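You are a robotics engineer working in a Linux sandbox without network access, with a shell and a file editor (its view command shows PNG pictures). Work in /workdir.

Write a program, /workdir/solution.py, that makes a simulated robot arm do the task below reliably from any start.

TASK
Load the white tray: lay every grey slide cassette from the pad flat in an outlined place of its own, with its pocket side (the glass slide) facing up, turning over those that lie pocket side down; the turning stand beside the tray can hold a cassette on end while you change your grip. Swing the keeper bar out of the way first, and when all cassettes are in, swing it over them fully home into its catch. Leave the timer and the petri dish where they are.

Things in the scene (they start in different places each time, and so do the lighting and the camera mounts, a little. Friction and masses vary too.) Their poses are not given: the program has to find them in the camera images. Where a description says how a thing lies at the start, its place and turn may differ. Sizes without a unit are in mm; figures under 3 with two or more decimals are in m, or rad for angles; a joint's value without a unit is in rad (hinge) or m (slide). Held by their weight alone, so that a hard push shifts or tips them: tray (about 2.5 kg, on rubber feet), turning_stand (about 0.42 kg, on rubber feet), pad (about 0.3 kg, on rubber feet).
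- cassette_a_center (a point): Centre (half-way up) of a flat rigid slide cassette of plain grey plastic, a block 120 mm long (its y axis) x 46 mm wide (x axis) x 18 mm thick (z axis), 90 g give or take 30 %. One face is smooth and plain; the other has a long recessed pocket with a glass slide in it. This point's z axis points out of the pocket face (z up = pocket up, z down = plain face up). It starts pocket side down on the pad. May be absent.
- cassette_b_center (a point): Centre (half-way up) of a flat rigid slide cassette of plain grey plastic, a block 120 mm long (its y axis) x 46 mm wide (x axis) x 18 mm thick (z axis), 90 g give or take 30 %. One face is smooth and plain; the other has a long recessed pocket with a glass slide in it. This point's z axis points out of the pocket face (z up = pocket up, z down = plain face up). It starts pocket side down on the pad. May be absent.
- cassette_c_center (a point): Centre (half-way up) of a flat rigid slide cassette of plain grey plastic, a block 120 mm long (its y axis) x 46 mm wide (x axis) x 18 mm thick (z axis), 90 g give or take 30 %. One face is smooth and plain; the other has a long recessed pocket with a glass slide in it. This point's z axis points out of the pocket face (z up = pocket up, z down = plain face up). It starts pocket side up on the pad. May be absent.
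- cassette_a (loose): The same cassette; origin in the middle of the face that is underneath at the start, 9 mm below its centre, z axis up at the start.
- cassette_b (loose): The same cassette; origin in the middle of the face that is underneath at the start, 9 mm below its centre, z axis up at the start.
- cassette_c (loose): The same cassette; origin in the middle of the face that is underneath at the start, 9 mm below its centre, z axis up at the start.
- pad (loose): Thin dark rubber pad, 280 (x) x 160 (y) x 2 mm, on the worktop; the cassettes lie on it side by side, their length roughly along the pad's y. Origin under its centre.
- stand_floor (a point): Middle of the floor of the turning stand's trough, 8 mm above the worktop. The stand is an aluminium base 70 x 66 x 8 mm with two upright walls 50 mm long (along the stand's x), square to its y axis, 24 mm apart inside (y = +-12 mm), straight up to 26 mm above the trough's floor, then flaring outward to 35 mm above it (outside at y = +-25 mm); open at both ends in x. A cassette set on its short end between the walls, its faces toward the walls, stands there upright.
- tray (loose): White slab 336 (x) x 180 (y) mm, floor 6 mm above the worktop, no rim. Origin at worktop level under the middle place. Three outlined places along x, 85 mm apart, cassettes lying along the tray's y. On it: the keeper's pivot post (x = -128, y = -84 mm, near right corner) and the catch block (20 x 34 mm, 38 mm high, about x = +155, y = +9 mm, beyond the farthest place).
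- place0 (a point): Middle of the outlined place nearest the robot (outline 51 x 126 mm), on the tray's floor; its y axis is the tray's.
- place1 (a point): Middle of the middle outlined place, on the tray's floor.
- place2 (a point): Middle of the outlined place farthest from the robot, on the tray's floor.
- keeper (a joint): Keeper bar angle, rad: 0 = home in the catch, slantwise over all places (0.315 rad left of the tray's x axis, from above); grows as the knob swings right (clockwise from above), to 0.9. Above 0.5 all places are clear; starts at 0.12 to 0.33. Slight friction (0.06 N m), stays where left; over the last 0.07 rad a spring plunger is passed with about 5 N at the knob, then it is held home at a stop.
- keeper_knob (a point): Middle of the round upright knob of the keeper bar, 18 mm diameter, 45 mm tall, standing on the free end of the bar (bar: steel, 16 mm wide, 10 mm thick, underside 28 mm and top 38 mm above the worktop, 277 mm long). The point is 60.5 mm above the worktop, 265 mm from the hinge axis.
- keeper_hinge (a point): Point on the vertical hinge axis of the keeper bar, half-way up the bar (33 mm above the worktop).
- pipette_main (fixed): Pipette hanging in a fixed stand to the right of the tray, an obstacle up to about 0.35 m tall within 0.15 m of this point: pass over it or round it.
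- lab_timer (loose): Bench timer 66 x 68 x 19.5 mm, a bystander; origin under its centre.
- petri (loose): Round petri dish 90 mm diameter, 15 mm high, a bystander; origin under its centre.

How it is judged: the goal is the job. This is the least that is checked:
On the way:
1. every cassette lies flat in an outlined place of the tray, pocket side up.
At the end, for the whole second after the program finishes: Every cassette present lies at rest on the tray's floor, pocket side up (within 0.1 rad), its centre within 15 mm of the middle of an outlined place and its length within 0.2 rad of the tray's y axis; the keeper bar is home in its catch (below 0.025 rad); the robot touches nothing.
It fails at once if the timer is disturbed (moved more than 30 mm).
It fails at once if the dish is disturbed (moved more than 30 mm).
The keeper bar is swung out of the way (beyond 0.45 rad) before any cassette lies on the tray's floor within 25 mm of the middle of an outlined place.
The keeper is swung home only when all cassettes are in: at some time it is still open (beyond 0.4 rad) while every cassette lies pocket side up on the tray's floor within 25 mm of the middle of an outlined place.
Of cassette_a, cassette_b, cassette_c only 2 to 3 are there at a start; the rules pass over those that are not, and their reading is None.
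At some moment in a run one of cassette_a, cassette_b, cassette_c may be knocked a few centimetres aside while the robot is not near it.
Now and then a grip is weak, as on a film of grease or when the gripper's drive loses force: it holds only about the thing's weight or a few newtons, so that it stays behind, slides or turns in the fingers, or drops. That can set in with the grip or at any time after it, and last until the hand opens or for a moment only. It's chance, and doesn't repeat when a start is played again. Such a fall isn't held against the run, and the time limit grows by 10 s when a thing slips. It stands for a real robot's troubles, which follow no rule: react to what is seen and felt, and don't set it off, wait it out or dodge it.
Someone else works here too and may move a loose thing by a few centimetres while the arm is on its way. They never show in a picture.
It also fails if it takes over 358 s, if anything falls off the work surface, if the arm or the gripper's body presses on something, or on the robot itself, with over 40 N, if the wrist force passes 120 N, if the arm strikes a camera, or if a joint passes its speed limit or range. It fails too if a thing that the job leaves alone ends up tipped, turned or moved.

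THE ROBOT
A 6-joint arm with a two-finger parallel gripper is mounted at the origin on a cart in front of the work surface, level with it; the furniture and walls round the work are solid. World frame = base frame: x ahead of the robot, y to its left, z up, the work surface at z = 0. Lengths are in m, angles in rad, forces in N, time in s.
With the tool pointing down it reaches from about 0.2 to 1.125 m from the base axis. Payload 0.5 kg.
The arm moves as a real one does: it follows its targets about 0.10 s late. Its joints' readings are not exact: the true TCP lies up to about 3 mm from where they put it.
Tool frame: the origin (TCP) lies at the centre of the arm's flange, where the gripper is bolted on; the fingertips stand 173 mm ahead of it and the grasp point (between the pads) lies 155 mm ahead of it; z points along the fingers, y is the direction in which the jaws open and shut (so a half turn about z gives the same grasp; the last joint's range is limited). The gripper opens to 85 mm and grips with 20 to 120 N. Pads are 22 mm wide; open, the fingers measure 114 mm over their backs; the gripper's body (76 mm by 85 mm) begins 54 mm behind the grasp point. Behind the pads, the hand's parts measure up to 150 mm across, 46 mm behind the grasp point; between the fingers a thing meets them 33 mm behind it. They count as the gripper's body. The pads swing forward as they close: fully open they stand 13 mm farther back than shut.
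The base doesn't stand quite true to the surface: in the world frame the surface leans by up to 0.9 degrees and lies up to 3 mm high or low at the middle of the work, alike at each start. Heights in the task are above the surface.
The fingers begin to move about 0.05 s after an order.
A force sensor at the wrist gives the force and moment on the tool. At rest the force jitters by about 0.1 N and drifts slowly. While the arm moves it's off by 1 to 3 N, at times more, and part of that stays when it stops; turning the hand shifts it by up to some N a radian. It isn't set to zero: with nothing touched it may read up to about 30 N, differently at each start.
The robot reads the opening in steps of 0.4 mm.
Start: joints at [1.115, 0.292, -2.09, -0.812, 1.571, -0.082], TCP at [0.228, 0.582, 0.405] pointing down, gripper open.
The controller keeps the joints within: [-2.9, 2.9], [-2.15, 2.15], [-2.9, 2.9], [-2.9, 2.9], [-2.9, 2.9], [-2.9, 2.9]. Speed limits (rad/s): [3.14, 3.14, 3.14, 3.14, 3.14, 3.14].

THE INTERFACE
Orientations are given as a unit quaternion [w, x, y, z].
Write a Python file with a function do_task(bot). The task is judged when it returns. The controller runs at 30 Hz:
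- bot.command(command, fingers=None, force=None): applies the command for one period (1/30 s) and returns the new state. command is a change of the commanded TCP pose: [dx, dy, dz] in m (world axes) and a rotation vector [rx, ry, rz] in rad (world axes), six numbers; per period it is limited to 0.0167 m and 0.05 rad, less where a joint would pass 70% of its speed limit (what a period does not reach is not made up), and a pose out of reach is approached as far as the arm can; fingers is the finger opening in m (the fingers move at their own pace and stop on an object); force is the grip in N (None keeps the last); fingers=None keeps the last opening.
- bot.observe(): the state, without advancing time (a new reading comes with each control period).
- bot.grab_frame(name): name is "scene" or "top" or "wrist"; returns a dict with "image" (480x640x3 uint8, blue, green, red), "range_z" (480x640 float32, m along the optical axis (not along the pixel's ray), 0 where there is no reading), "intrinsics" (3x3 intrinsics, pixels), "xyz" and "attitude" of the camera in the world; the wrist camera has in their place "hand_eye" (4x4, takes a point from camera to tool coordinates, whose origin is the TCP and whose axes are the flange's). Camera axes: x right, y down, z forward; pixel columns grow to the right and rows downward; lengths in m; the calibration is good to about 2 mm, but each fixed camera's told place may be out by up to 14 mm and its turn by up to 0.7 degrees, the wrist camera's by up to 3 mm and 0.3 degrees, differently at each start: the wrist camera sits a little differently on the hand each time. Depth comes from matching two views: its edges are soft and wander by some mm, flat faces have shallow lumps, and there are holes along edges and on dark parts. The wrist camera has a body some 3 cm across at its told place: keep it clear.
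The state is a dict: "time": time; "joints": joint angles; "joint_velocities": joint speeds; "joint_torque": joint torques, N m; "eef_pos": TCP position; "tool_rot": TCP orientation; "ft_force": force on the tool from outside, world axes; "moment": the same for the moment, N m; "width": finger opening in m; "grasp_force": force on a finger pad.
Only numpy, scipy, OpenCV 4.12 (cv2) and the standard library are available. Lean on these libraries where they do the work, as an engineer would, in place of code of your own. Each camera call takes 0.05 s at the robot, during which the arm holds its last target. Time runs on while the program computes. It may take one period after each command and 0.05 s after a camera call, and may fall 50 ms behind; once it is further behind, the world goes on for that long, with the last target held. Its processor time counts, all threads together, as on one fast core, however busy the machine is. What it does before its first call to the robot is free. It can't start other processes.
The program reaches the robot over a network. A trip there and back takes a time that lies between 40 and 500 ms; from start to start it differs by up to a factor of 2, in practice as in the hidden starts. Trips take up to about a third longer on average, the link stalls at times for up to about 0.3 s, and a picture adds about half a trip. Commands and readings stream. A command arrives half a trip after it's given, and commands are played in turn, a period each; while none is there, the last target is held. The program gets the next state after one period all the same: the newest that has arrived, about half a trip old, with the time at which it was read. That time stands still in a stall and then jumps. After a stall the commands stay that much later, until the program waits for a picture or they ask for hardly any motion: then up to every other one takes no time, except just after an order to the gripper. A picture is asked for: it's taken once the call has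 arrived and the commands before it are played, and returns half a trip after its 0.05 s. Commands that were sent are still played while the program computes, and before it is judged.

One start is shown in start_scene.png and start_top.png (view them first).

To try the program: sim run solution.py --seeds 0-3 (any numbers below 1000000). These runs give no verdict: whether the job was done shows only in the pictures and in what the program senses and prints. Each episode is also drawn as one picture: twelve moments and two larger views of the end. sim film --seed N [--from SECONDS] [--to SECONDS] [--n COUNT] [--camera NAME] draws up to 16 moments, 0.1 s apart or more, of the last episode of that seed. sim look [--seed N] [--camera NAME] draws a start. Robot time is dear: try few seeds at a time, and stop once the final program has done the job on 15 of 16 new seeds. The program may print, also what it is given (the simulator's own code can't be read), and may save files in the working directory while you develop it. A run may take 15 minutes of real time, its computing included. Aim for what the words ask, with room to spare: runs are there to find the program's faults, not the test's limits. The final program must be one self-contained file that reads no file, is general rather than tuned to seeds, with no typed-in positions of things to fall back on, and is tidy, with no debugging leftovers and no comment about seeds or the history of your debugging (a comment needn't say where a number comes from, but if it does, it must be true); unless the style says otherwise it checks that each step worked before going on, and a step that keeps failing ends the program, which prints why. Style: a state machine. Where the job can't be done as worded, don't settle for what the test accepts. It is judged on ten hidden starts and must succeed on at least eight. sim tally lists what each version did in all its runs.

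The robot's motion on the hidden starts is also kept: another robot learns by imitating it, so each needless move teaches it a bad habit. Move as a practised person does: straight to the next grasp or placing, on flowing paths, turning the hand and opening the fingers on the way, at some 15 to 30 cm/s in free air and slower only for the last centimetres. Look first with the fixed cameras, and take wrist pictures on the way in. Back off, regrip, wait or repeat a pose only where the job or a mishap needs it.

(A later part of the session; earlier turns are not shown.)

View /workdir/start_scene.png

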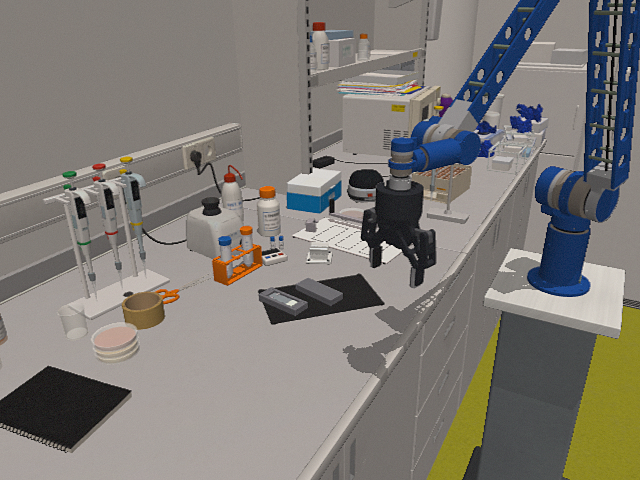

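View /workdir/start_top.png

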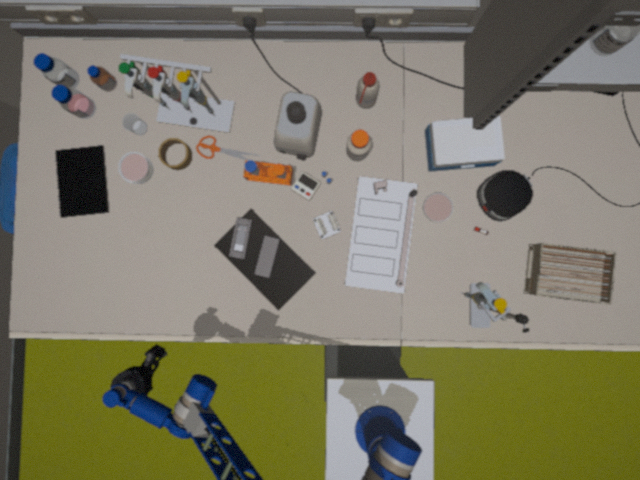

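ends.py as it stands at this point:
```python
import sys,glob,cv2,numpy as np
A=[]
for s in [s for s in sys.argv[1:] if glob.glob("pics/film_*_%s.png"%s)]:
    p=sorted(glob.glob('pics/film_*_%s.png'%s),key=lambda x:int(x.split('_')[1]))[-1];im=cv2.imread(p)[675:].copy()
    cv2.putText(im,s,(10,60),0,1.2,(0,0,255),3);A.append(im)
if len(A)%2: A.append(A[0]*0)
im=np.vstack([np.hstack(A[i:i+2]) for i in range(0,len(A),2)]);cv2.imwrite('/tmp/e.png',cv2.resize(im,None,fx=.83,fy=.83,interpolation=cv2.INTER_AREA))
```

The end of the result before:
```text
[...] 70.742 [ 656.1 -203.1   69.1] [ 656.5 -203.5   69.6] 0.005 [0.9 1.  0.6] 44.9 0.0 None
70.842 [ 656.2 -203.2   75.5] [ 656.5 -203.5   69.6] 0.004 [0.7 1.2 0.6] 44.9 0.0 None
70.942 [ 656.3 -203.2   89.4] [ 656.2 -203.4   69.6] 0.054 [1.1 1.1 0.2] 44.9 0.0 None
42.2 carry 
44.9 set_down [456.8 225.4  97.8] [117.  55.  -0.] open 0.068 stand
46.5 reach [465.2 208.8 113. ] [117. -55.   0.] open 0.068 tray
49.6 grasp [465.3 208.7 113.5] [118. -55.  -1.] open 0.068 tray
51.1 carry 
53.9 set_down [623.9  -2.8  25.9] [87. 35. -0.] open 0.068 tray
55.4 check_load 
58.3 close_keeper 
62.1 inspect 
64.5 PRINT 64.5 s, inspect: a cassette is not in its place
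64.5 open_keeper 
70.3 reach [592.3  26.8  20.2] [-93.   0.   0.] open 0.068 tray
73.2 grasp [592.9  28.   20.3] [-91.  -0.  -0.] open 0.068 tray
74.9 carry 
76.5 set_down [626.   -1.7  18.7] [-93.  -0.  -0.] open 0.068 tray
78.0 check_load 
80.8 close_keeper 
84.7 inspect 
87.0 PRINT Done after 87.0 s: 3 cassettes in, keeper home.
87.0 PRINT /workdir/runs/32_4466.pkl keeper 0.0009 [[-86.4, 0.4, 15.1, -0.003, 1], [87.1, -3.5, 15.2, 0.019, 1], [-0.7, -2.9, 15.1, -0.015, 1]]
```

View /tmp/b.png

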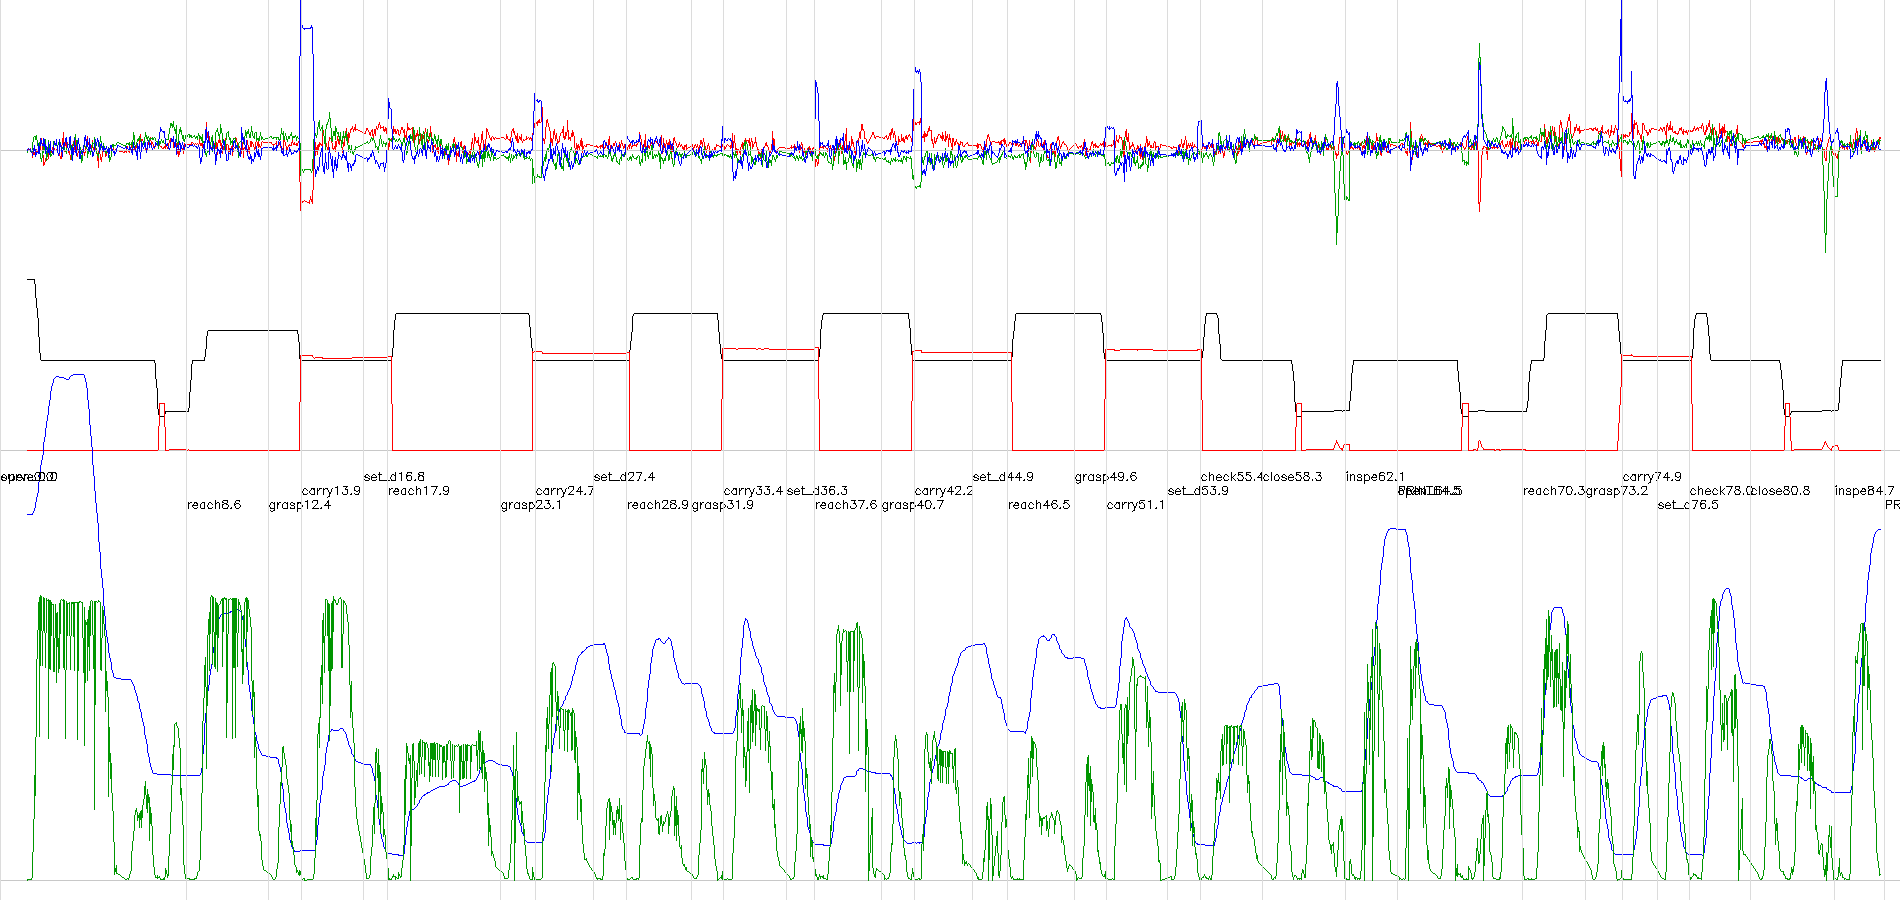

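```bash
cd /workdir && cat > ends.py <<'E'
import sys,glob,cv2,numpy as np,subprocess
A=[]
for s in sys.argv[1:]:
    g=glob.glob('pics/film_*_%s.png'%s)
    if not g: continue
    im=cv2.imread(sorted(g,key=lambda x:int(x.split('_')[1]))[-1])[675:]
    p=subprocess.run('sim film --seed %s --from 5.5 --n 2 --camera top'%s,shell=True,capture_output=True,text=True).stdout.split()[-1]
    f=cv2.imread(p);c=lambda x:cv2.resize(x[90:350,150:520],(640,450),interpolation=cv2.INTER_CUBIC)
    m=np.hstack([im[:450,:600],c(f[:,:600]),c(f[:,600:])]);cv2.putText(m,s,(10,60),0,1.2,(0,0,255),3);A.append(m)
cv2.imwrite('/tmp/e.png',cv2.resize(np.vstack(A),None,fx=.85,fy=.85,interpolation=cv2.INTER_AREA))
E
sim run solution.py --seeds 400-403 && python3 ends.py 400 401 402 403; sim tally | tail -1
```

View /tmp/e.png

```text
seed 400: ran (84.7 s, 2.38 s of it while the program computed)
  peaks (forces smoothed over 0.04 s; joint_speed as a share of its limit): {'wrist_N': 12.04, 'joint_speed': 0.48}; upsets: ['cassette_b knocked at 59.7 s']
  printed:
    61.2 s, inspect: a cassette is not in its place
    Done after 83.2 s: 3 cassettes in, keeper home.
seed 401: ran (47.03 s, 1.51 s of it while the program computed)
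  peaks (forces smoothed over 0.04 s; joint_speed as a share of its limit): {'wrist_N': 9.31, 'joint_speed': 0.41}; upsets: ['tray was moved 19 mm at 3.7 s']
  printed:
    Done after 45.6 s: 2 cassettes in, keeper home.
seed 402: ran (62.35 s, 1.82 s of it while the program computed)
  peaks (forces smoothed over 0.04 s; joint_speed as a share of its limit): {'wrist_N': 11.58, 'joint_speed': 0.48}; upsets: ['tray was moved 20 mm at 3.0 s']
  printed:
    Done after 60.9 s: 3 cassettes in, keeper home.
seed 403: ran (55.38 s, 1.68 s of it while the program computed)
  peaks (forces smoothed over 0.04 s; joint_speed as a share of its limit): {'wrist_N': 12.17, 'joint_speed': 0.49}; upsets: ['tray was moved 28 mm at 3.3 s', 'cassette_a knocked at 8.3 s']
  printed:
    Done after 53.9 s: 2 cassettes in, keeper home.
seed 400 drawn, picture: /workdir/pics/film_77_400.png
seed 401 drawn, picture: /workdir/pics/film_77_401.png
seed 402 drawn, picture: /workdir/pics/film_77_402.png
seed 403 drawn, picture: /workdir/pics/film_77_403.png
4 run
version 21, solution.py as it stands: 4 runs, on seeds 400-403; peak wrist force 12 N, highest fall 0 mm, largest shift of a thing to be left alone 0 mm
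```

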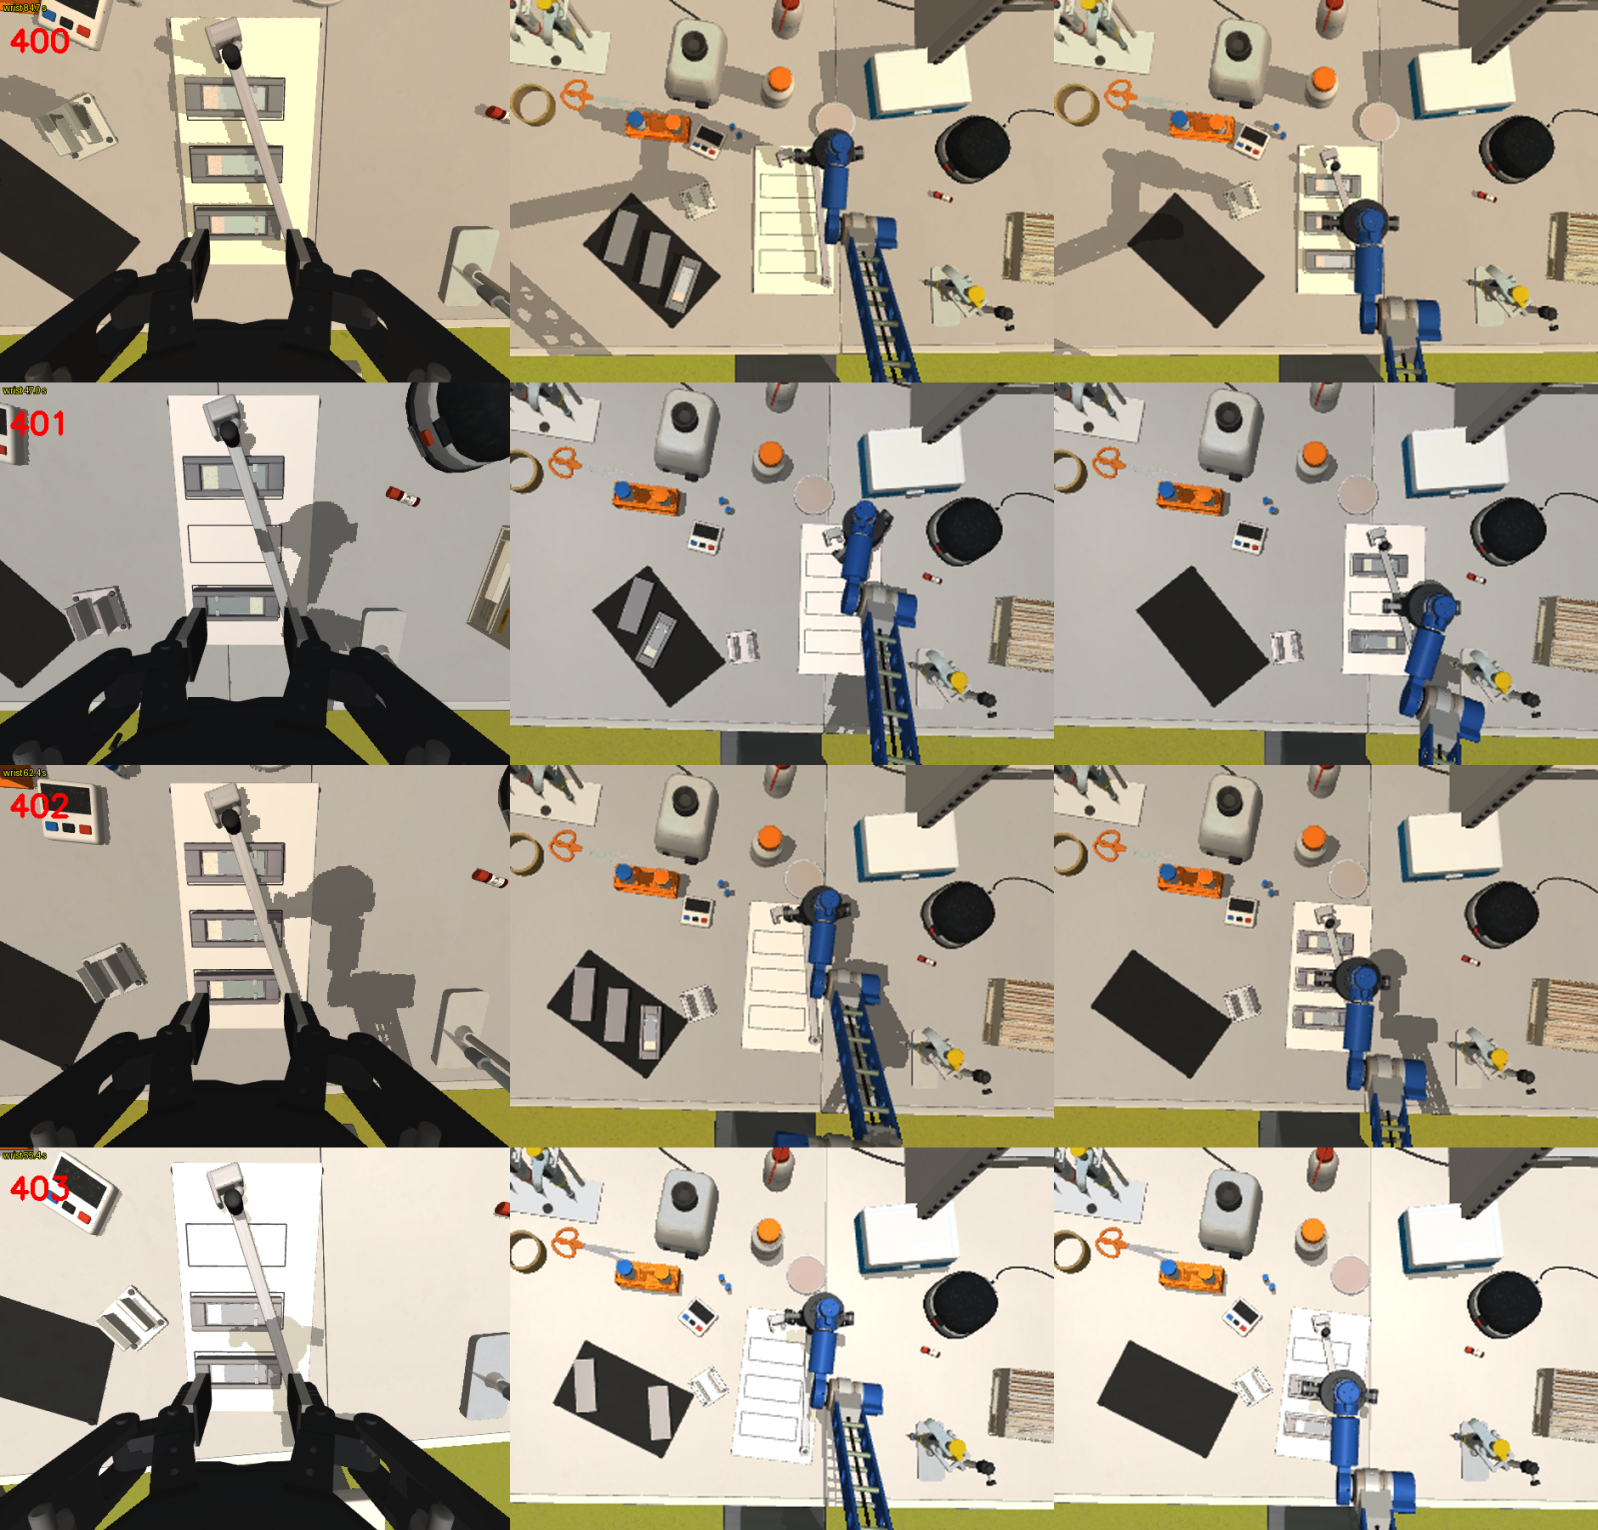

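```bash
cd /workdir && sim run solution.py --seeds 404-407 && python3 ends.py 404 405 406 407; sim tally | tail -1
```

View /tmp/e.png

```text
seed 404: ran (53.78 s, 1.72 s of it while the program computed)
  peaks (forces smoothed over 0.04 s; joint_speed as a share of its limit): {'wrist_N': 12.03, 'joint_speed': 0.46}; upsets: ['tray was moved 27 mm at 3.7 s']
  printed:
    Done after 52.3 s: 2 cassettes in, keeper home.
seed 405: ran (54.45 s, 1.57 s of it while the program computed)
  peaks (forces smoothed over 0.04 s; joint_speed as a share of its limit): {'wrist_N': 11.73, 'joint_speed': 0.45}
  printed:
    Done after 53.0 s: 2 cassettes in, keeper home.
seed 406: ran (56.63 s, 1.87 s of it while the program computed)
  peaks (forces smoothed over 0.04 s; joint_speed as a share of its limit): {'wrist_N': 9.15, 'joint_speed': 0.46}; upsets: ['cassette_c knocked at 24.7 s']
  printed:
    14.2 s, carry: the cassette slipped out of the jaws
    Done after 55.2 s: 2 cassettes in, keeper home.
seed 407: ran (81.01 s, 2.27 s of it while the program computed)
  peaks (forces smoothed over 0.04 s; joint_speed as a share of its limit): {'wrist_N': 9.85, 'joint_speed': 0.51}; upsets: ['cassette_b knocked at 47.5 s']
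  printed:
    42.9 s, carry: the cassette turned in the jaws, or its target moved or is taken
    52.4 s, carry: the cassette turned in the jaws, or its target moved or is taken
    Done after 79.6 s: 2 cassettes in, keeper home.
seed 404 drawn, picture: /workdir/pics/film_81_404.png
seed 405 drawn, picture: /workdir/pics/film_81_405.png
seed 406 drawn, picture: /workdir/pics/film_81_406.png
seed 407 drawn, picture: /workdir/pics/film_81_407.png
4 run
version 21, solution.py as it stands: 8 runs, on seeds 400-407; peak wrist force 12 N, highest fall 0 mm, largest shift of a thing to be left alone 1 mm
```

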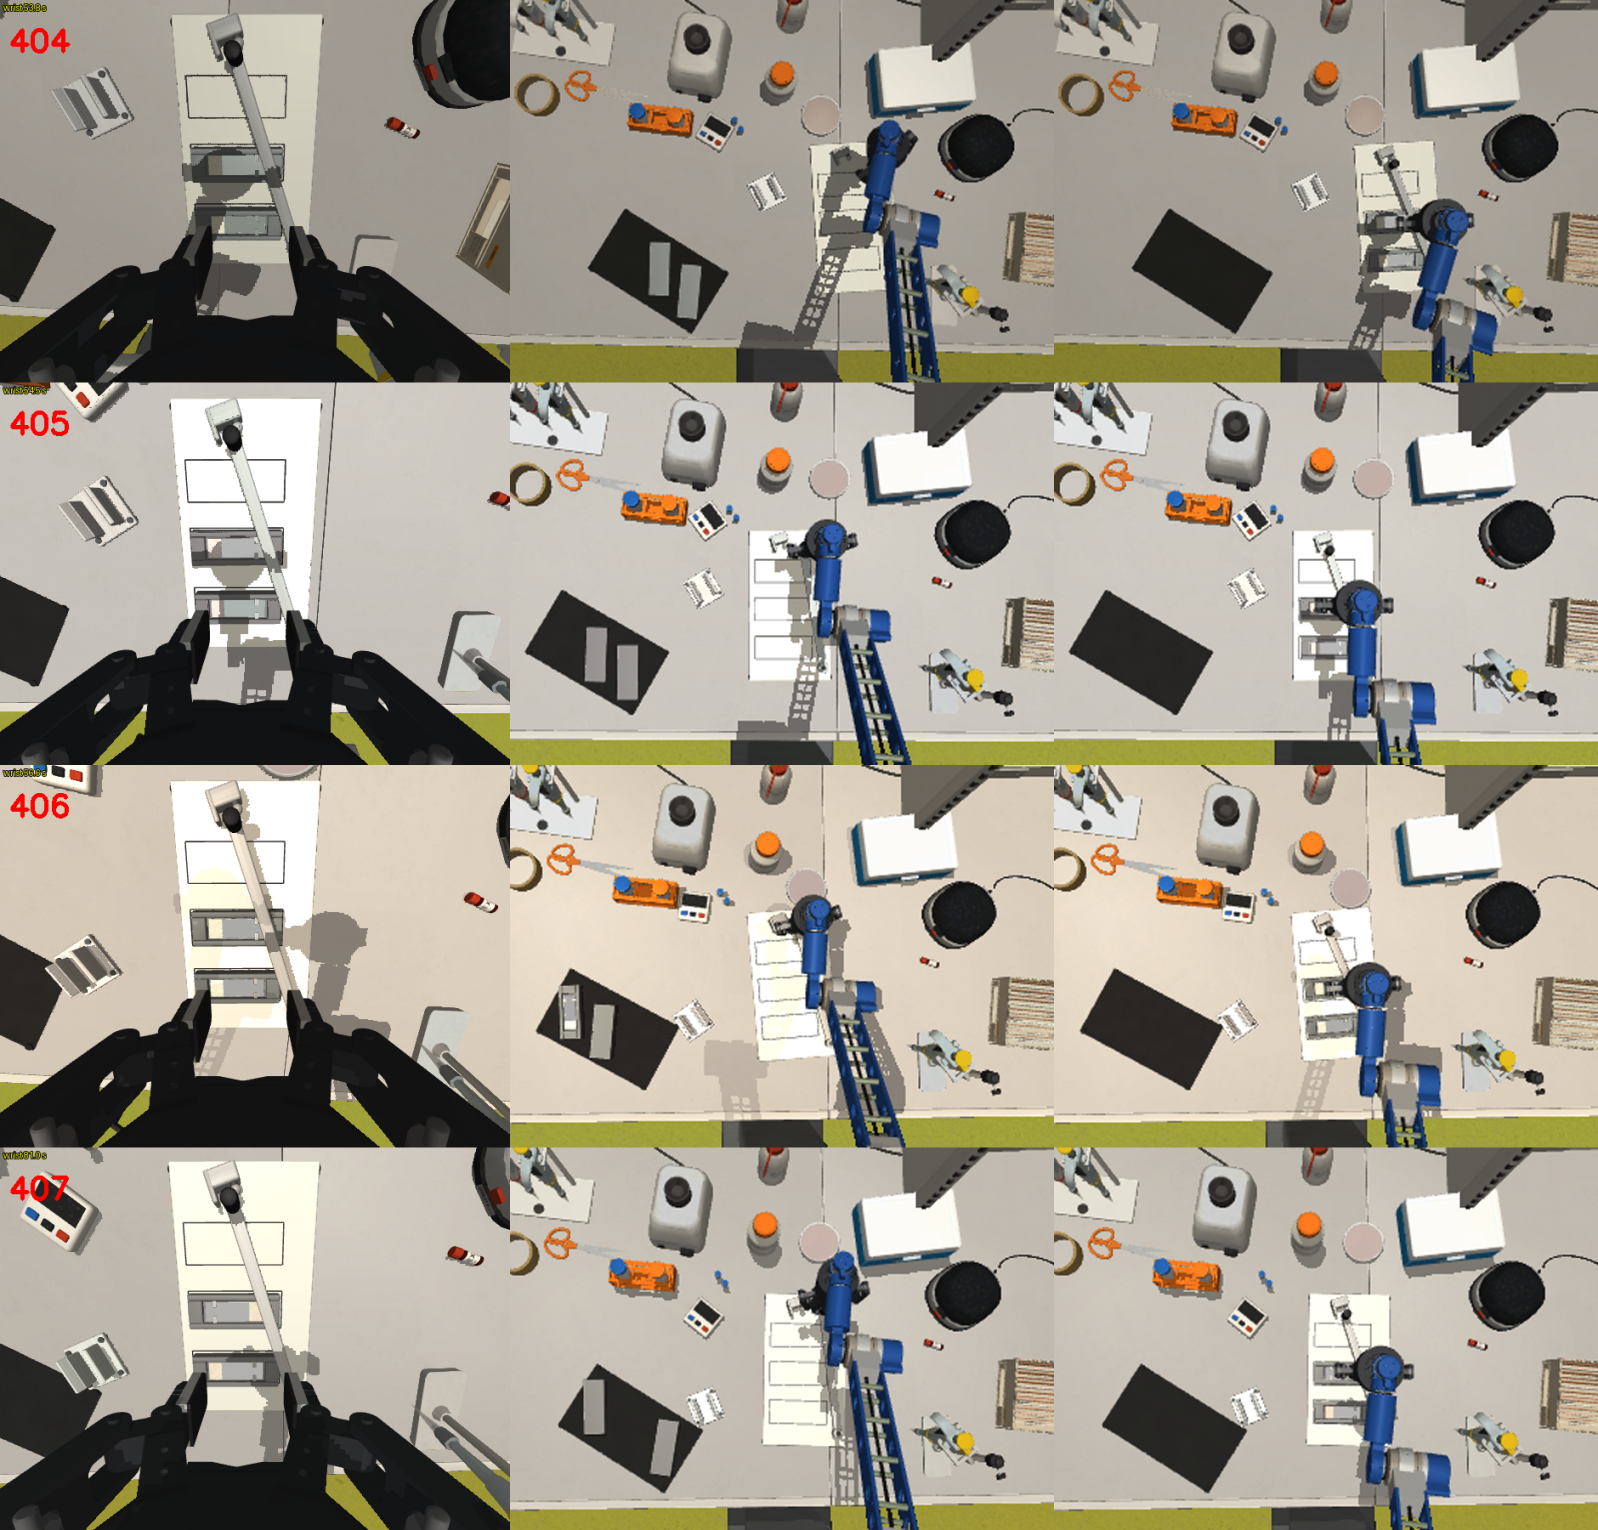

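```bash
cd /workdir && sim run solution.py --seeds 408-411 && python3 ends.py 408 409 410 411; sim tally | tail -1
```

View /tmp/e.png

```text
seed 408: ran (66.43 s, 2.01 s of it while the program computed)
  peaks (forces smoothed over 0.04 s; joint_speed as a share of its limit): {'wrist_N': 11.59, 'joint_speed': 0.45}; upsets: ['tray was moved 26 mm at 3.9 s', 'cassette_a knocked at 47.2 s']
  printed:
    49.7 s, inspect: a cassette is not in its place
    Done after 65.0 s: 2 cassettes in, keeper home.
seed 409: ran (59.9 s, 1.72 s of it while the program computed)
  peaks (forces smoothed over 0.04 s; joint_speed as a share of its limit): {'wrist_N': 11.93, 'joint_speed': 0.49}
  printed:
    32.5 s, carry: the cassette slipped out of the jaws
    Done after 58.5 s: 2 cassettes in, keeper home.
seed 410: ran (88.38 s, 2.59 s of it while the program computed)
  peaks (forces smoothed over 0.04 s; joint_speed as a share of its limit): {'wrist_N': 16.2, 'joint_speed': 0.5}; upsets: ['cassette_a knocked at 60.8 s']
  printed:
    33.8 s, carry: the cassette turned in the jaws, or its target moved or is taken
    63.8 s, inspect: a cassette is not in its place
    75.3 s, carry: the cassette turned in the jaws, or its target moved or is taken
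    Done after 86.9 s: 3 cassettes in, keeper home.
seed 411: ran (68.33 s, 1.96 s of it while the program computed)
  peaks (forces smoothed over 0.04 s; joint_speed as a share of its limit): {'wrist_N': 10.62, 'joint_speed': 0.6}; upsets: ['tray was moved 29 mm at 3.7 s', 'cassette_b knocked at 15.9 s']
  printed:
    40.5 s, carry: the cassette slipped out of the jaws
    Done after 66.9 s: 3 cassettes in, keeper home.
seed 408 drawn, picture: /workdir/pics/film_85_408.png
seed 409 drawn, picture: /workdir/pics/film_85_409.png
seed 410 drawn, picture: /workdir/pics/film_85_410.png
seed 411 drawn, picture: /workdir/pics/film_85_411.png
4 run
version 21, solution.py as it stands: 12 runs, on seeds 400-411; peak wrist force 16 N, highest fall 3 mm, largest shift of a thing to be left alone 1 mm
```

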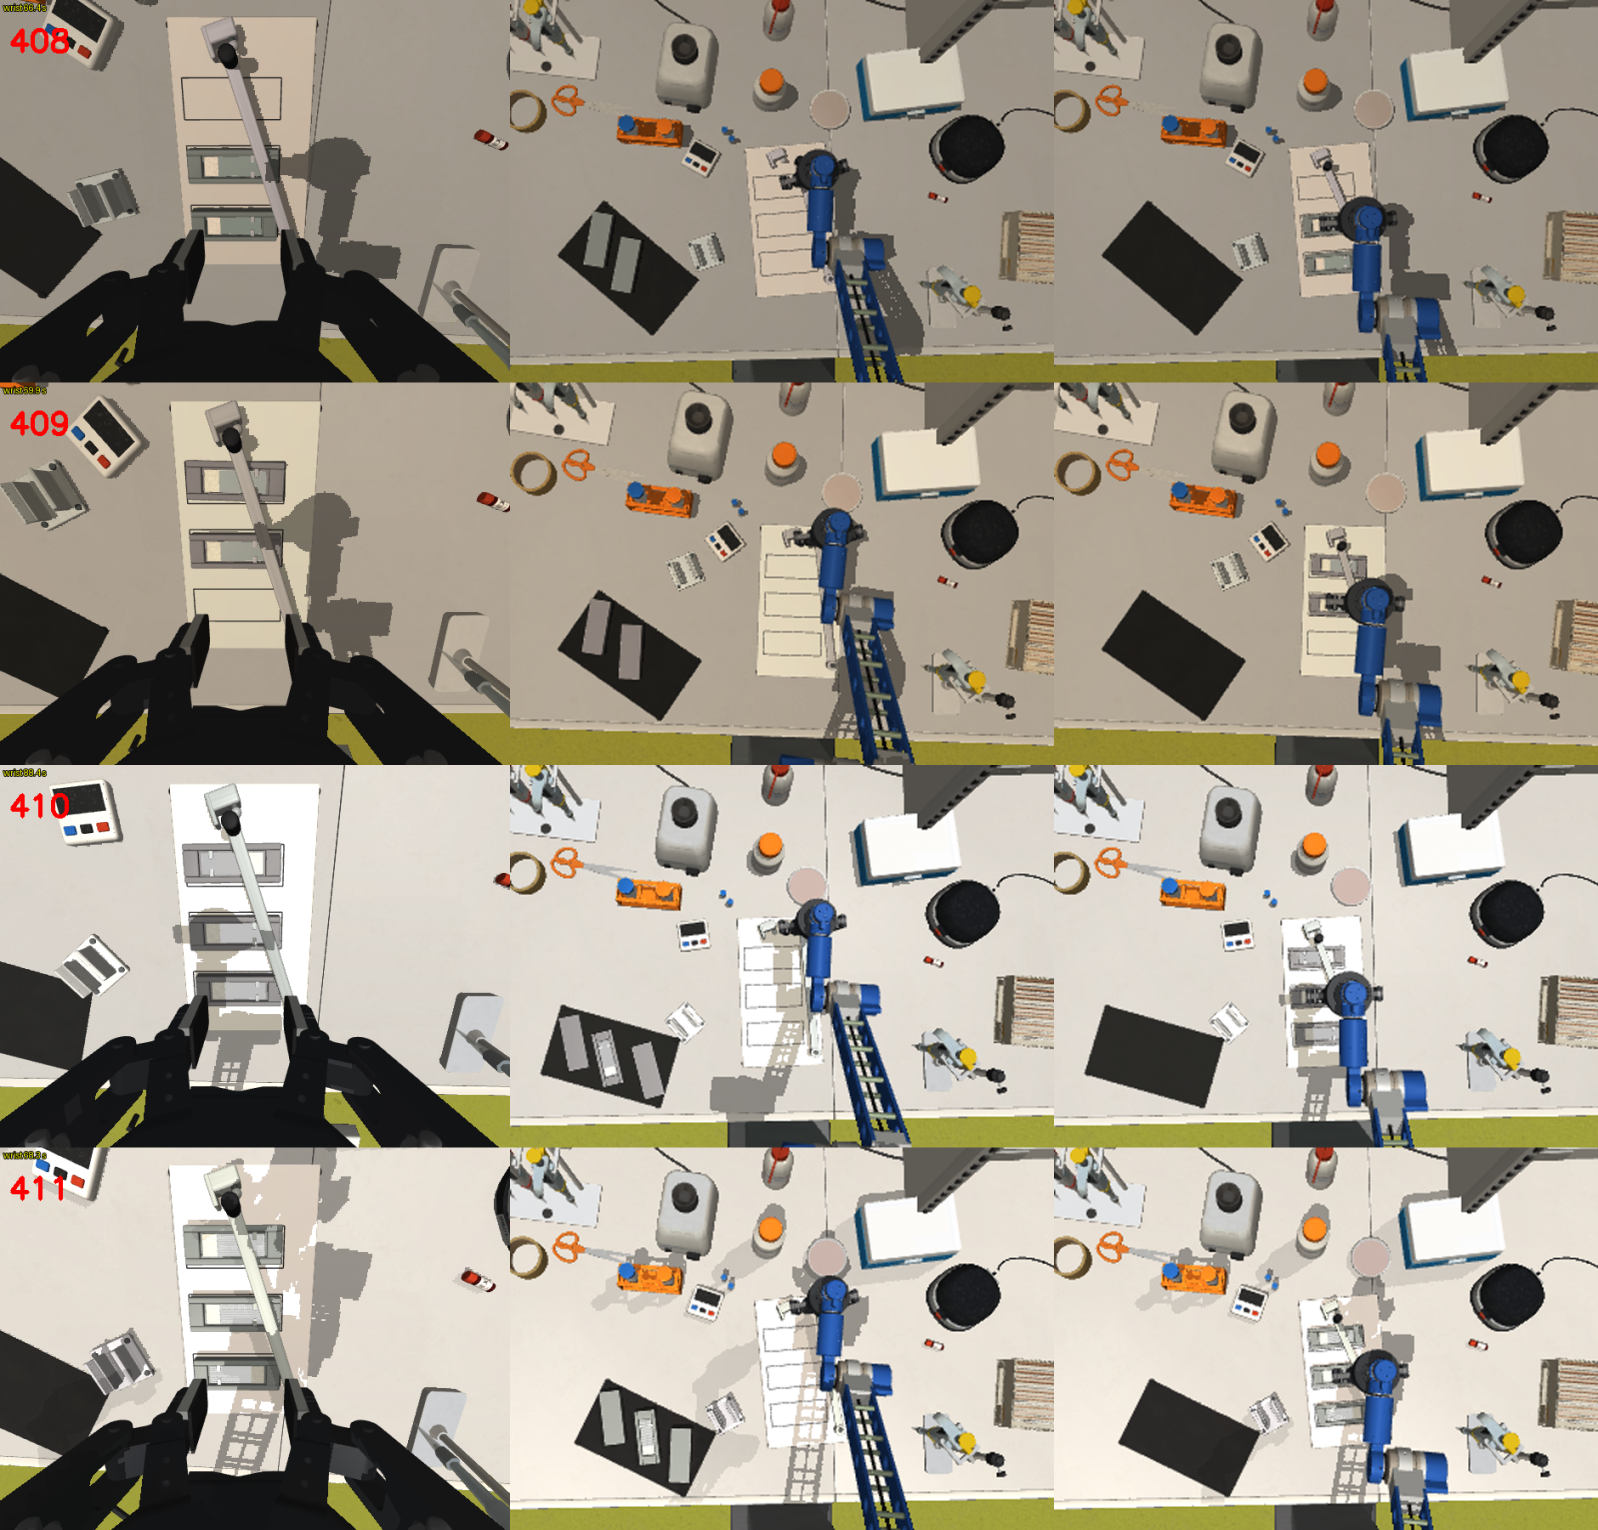

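```bash
cd /workdir && sim run solution.py --seeds 412-415 && python3 ends.py 412 413 414 415; sim tally | tail -1
```

View /tmp/e.png

```text
seed 412: ran (71.35 s, 2.19 s of it while the program computed)
  peaks (forces smoothed over 0.04 s; joint_speed as a share of its limit): {'wrist_N': 12.95, 'joint_speed': 0.49}; upsets: ['cassette_c knocked at 19.0 s']
  printed:
    Done after 69.9 s: 3 cassettes in, keeper home.
seed 413: ran (67.53 s, 2.02 s of it while the program computed)
  peaks (forces smoothed over 0.04 s; joint_speed as a share of its limit): {'wrist_N': 9.27, 'joint_speed': 0.5}; upsets: ['tray was moved 29 mm at 3.4 s']
  printed:
    Done after 66.1 s: 3 cassettes in, keeper home.
seed 414: ran (77.72 s, 2.71 s of it while the program computed)
  peaks (forces smoothed over 0.04 s; joint_speed as a share of its limit): {'wrist_N': 17.44, 'joint_speed': 0.48}; upsets: ['cassette_a knocked at 42.0 s']
  printed:
    21.5 s, carry: the cassette slipped out of the jaws
    53.0 s, carry: bumped into something on the way
    54.7 s, carry: can't make out the cassette in the jaws and its target
    55.8 s, carry: the cassette turned in the jaws, or its target moved or is taken
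    Done after 76.3 s: 3 cassettes in, keeper home.
seed 415: ran (68.28 s, 2.12 s of it while the program computed)
  peaks (forces smoothed over 0.04 s; joint_speed as a share of its limit): {'wrist_N': 9.35, 'joint_speed': 0.48}; upsets: ['cassette_c knocked at 31.0 s']
  printed:
    Done after 66.8 s: 3 cassettes in, keeper home.
seed 412 drawn, picture: /workdir/pics/film_89_412.png
seed 413 drawn, picture: /workdir/pics/film_89_413.png
seed 414 drawn, picture: /workdir/pics/film_89_414.png
seed 415 drawn, picture: /workdir/pics/film_89_415.png
4 run
version 21, solution.py as it stands: 16 runs, on seeds 400-415; peak wrist force 17 N, highest fall 8 mm, largest shift of a thing to be left alone 2 mm
```

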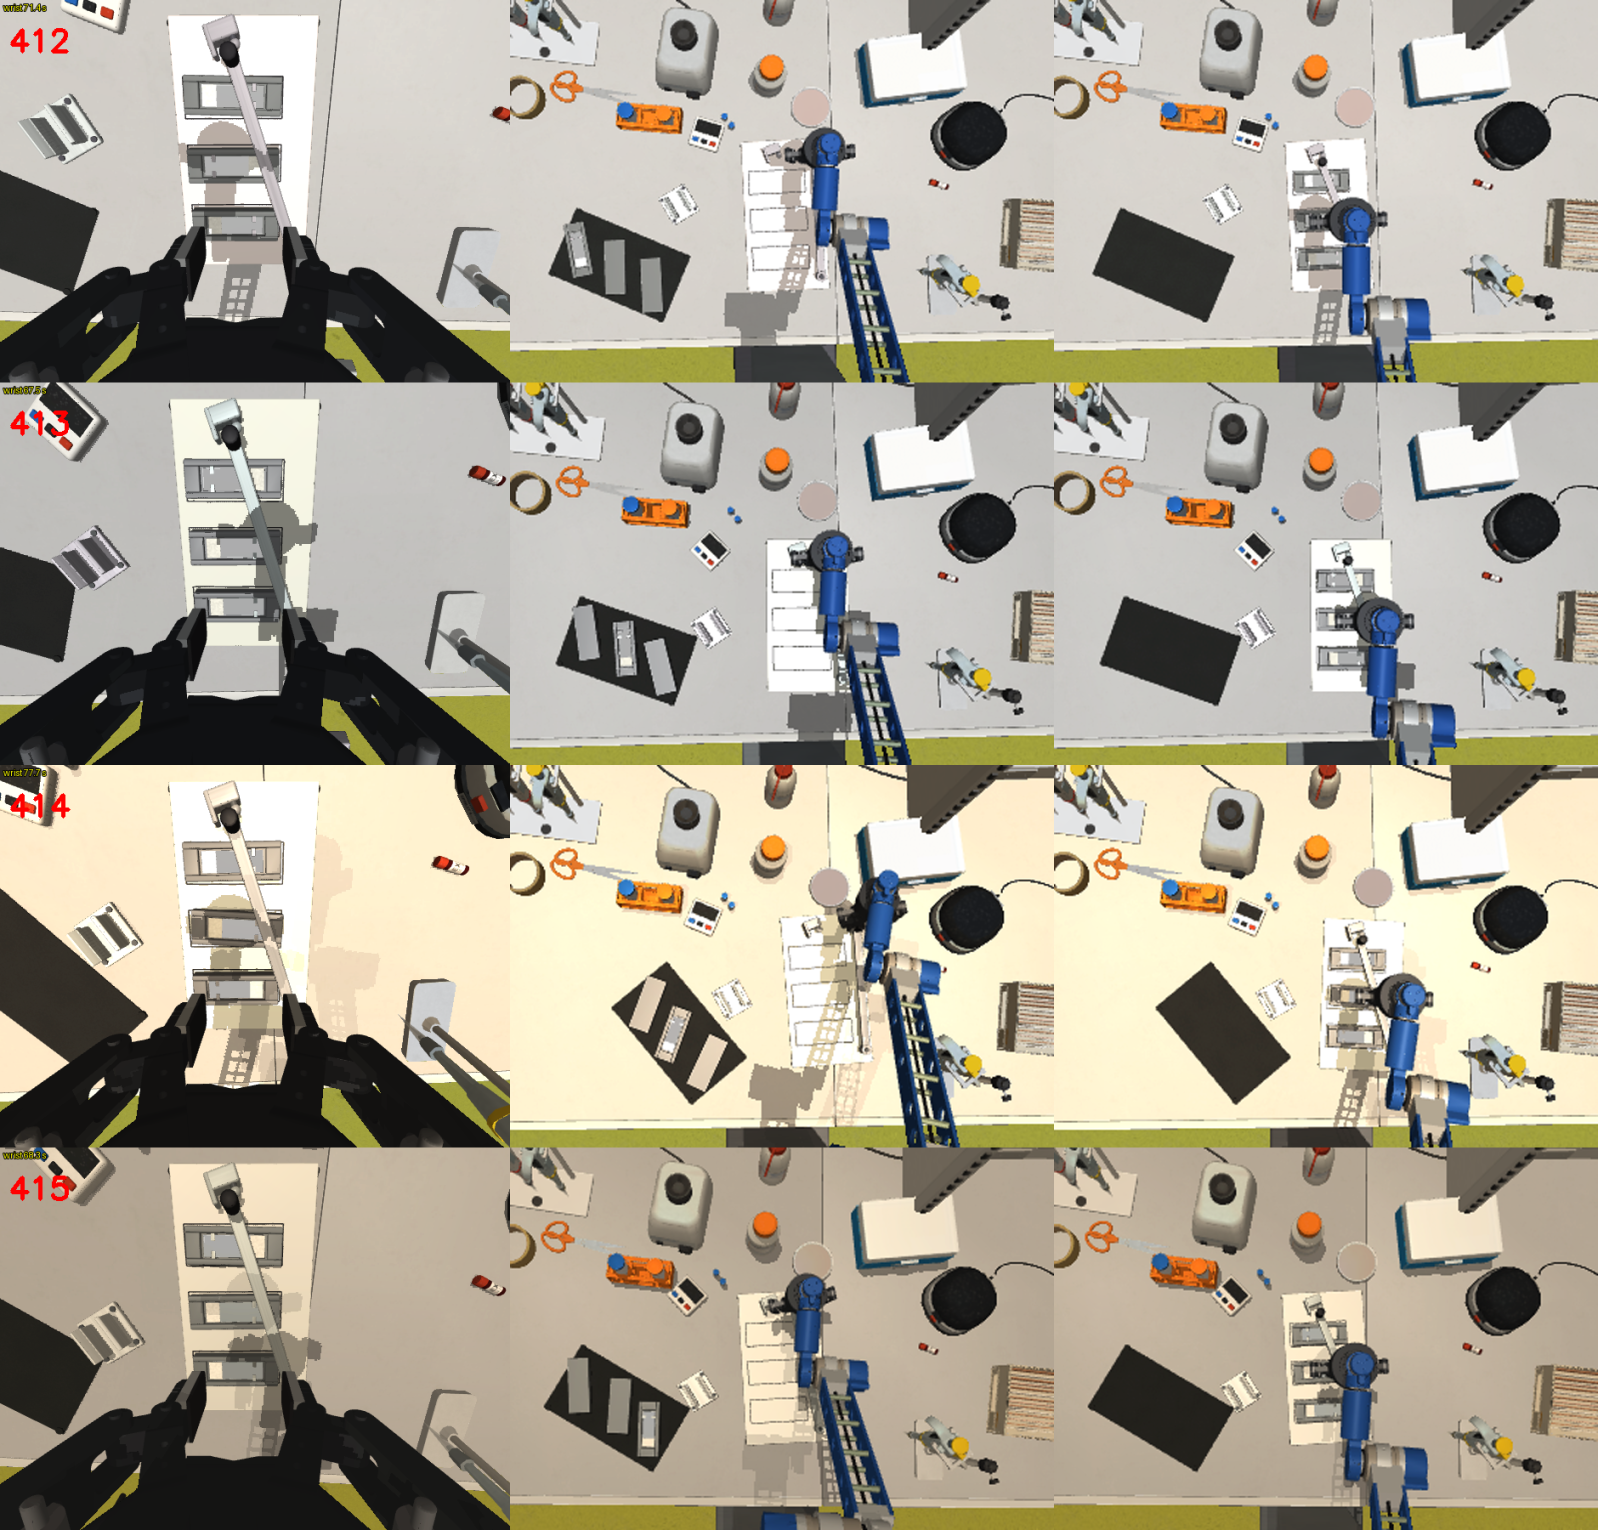

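```bash
cd /workdir && sim film --seed 414 --from 50.5 --to 56.5 --n 12 --camera wrist | awk '{print $2}' | xargs -I{} cp {} /tmp/f1.png; sim film --seed 414 --from 50.5 --to 77 --n 12 --camera top | awk '{print $2}' | xargs -I{} cp {} /tmp/f2.png; python3 -c "
import cv2,numpy as np;cv2.imwrite('/tmp/e.png',cv2.resize(np.vstack([cv2.imread('/tmp/f1.png'),cv2.imread('/tmp/f2.png')]),None,fx=1.3,fy=1.3))"; grep -n -i -E "seed|debug|todo|open\(" solution.py; wc -l solution.py
```

View /tmp/e.png

```text
519:    seeds, seed_normals = thin(sample, 40), thin(sample_normals, 40)
520:    level = np.abs(seed_normals @ sample.T - np.sum(seed_normals * seeds, 1)[:, None]) < 0.005
521:    votes = level & (seed_normals @ sample_normals.T > 0.94)
527:        normal = axes[:, 0] * np.copysign(1, axes[:, 0] @ seed_normals[best])
1617 solution.py
```

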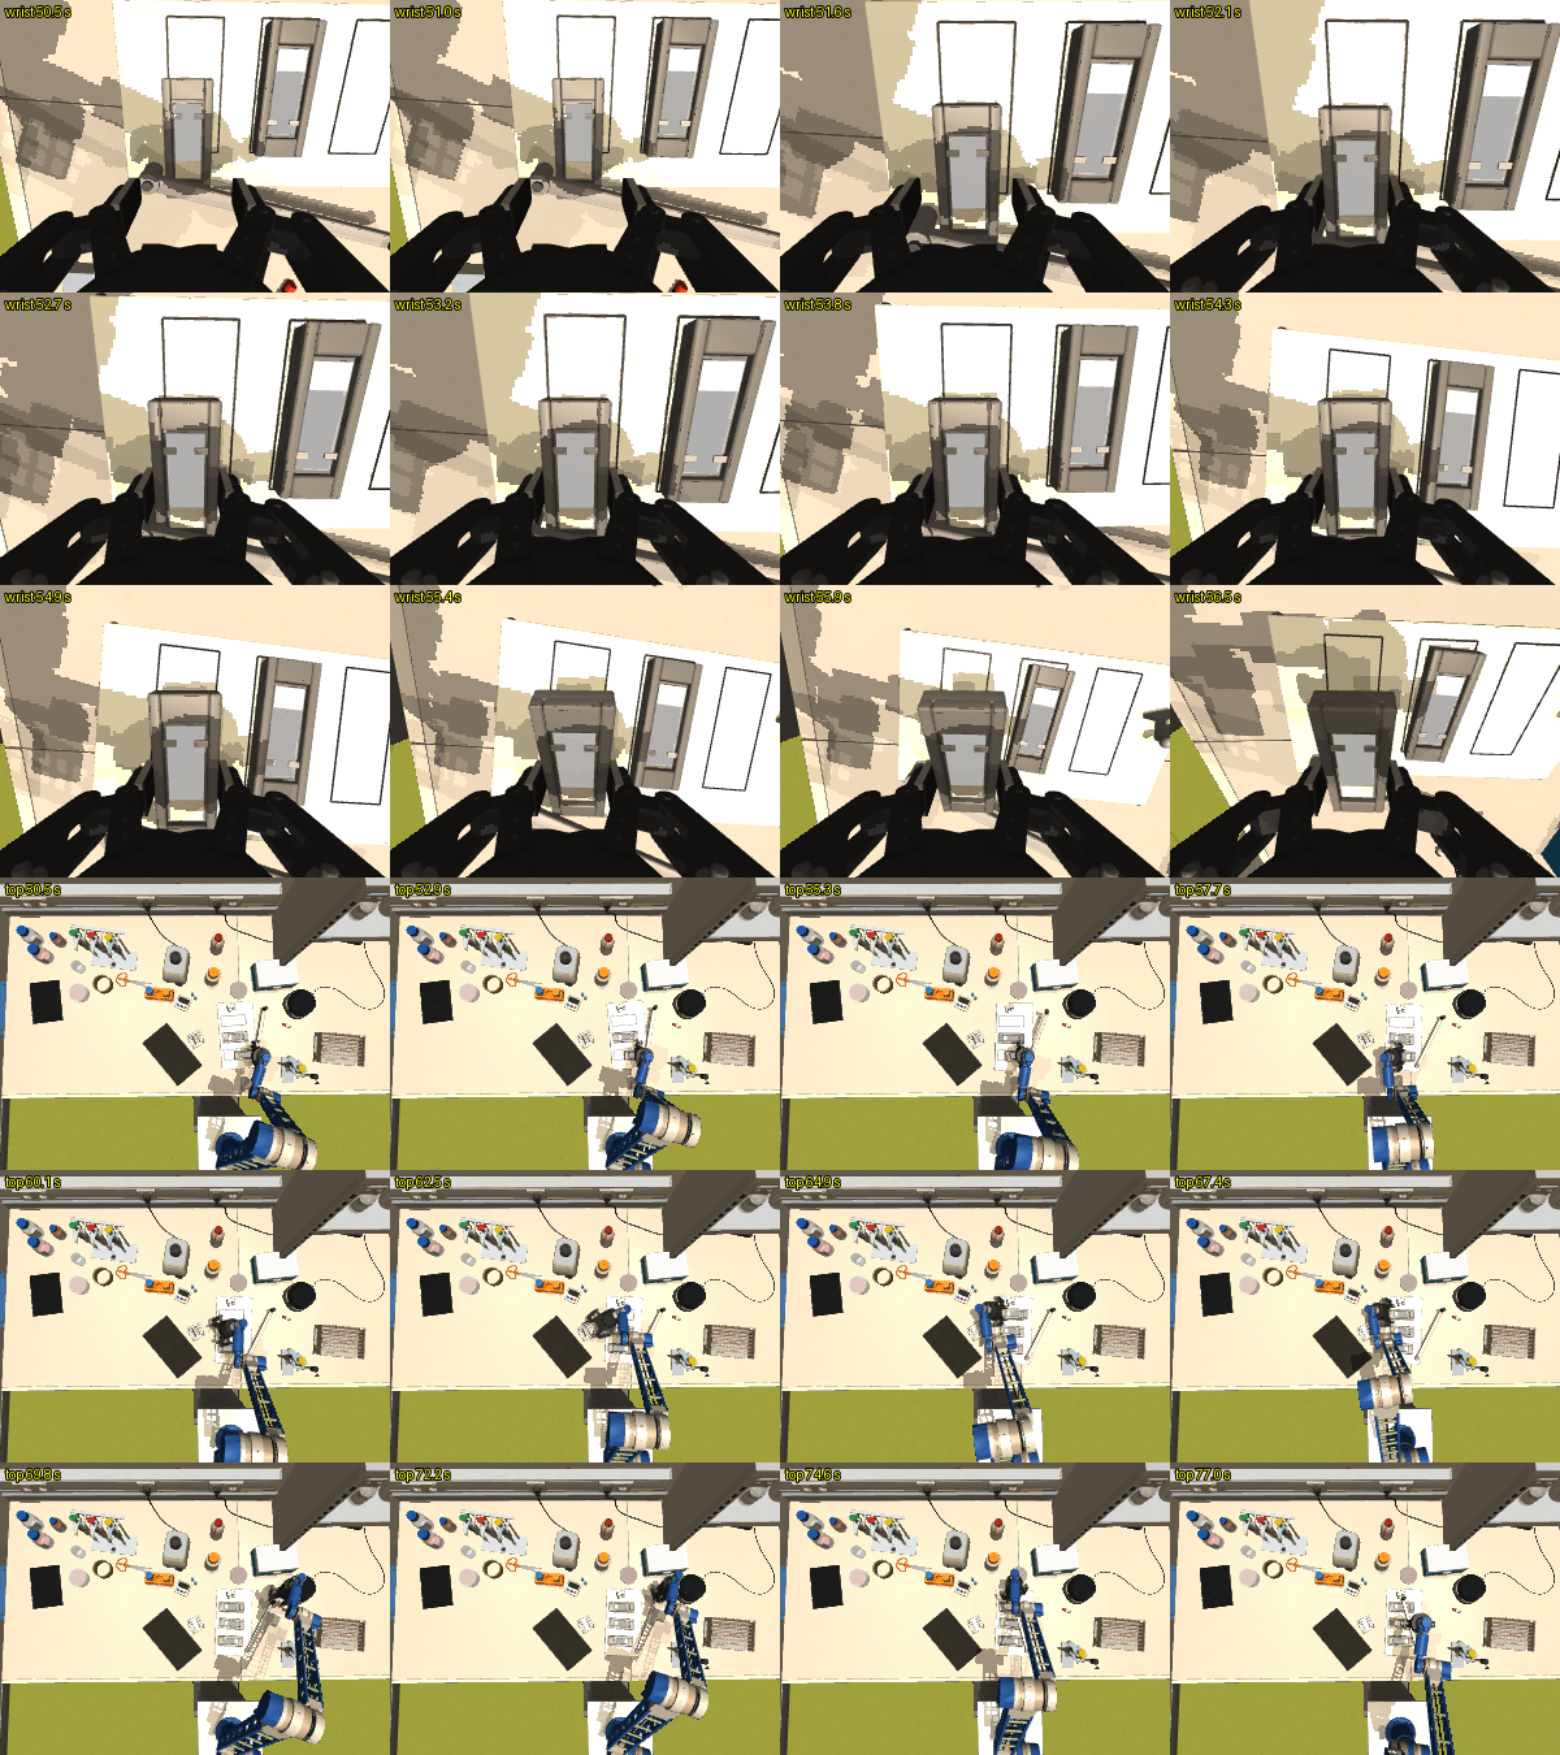

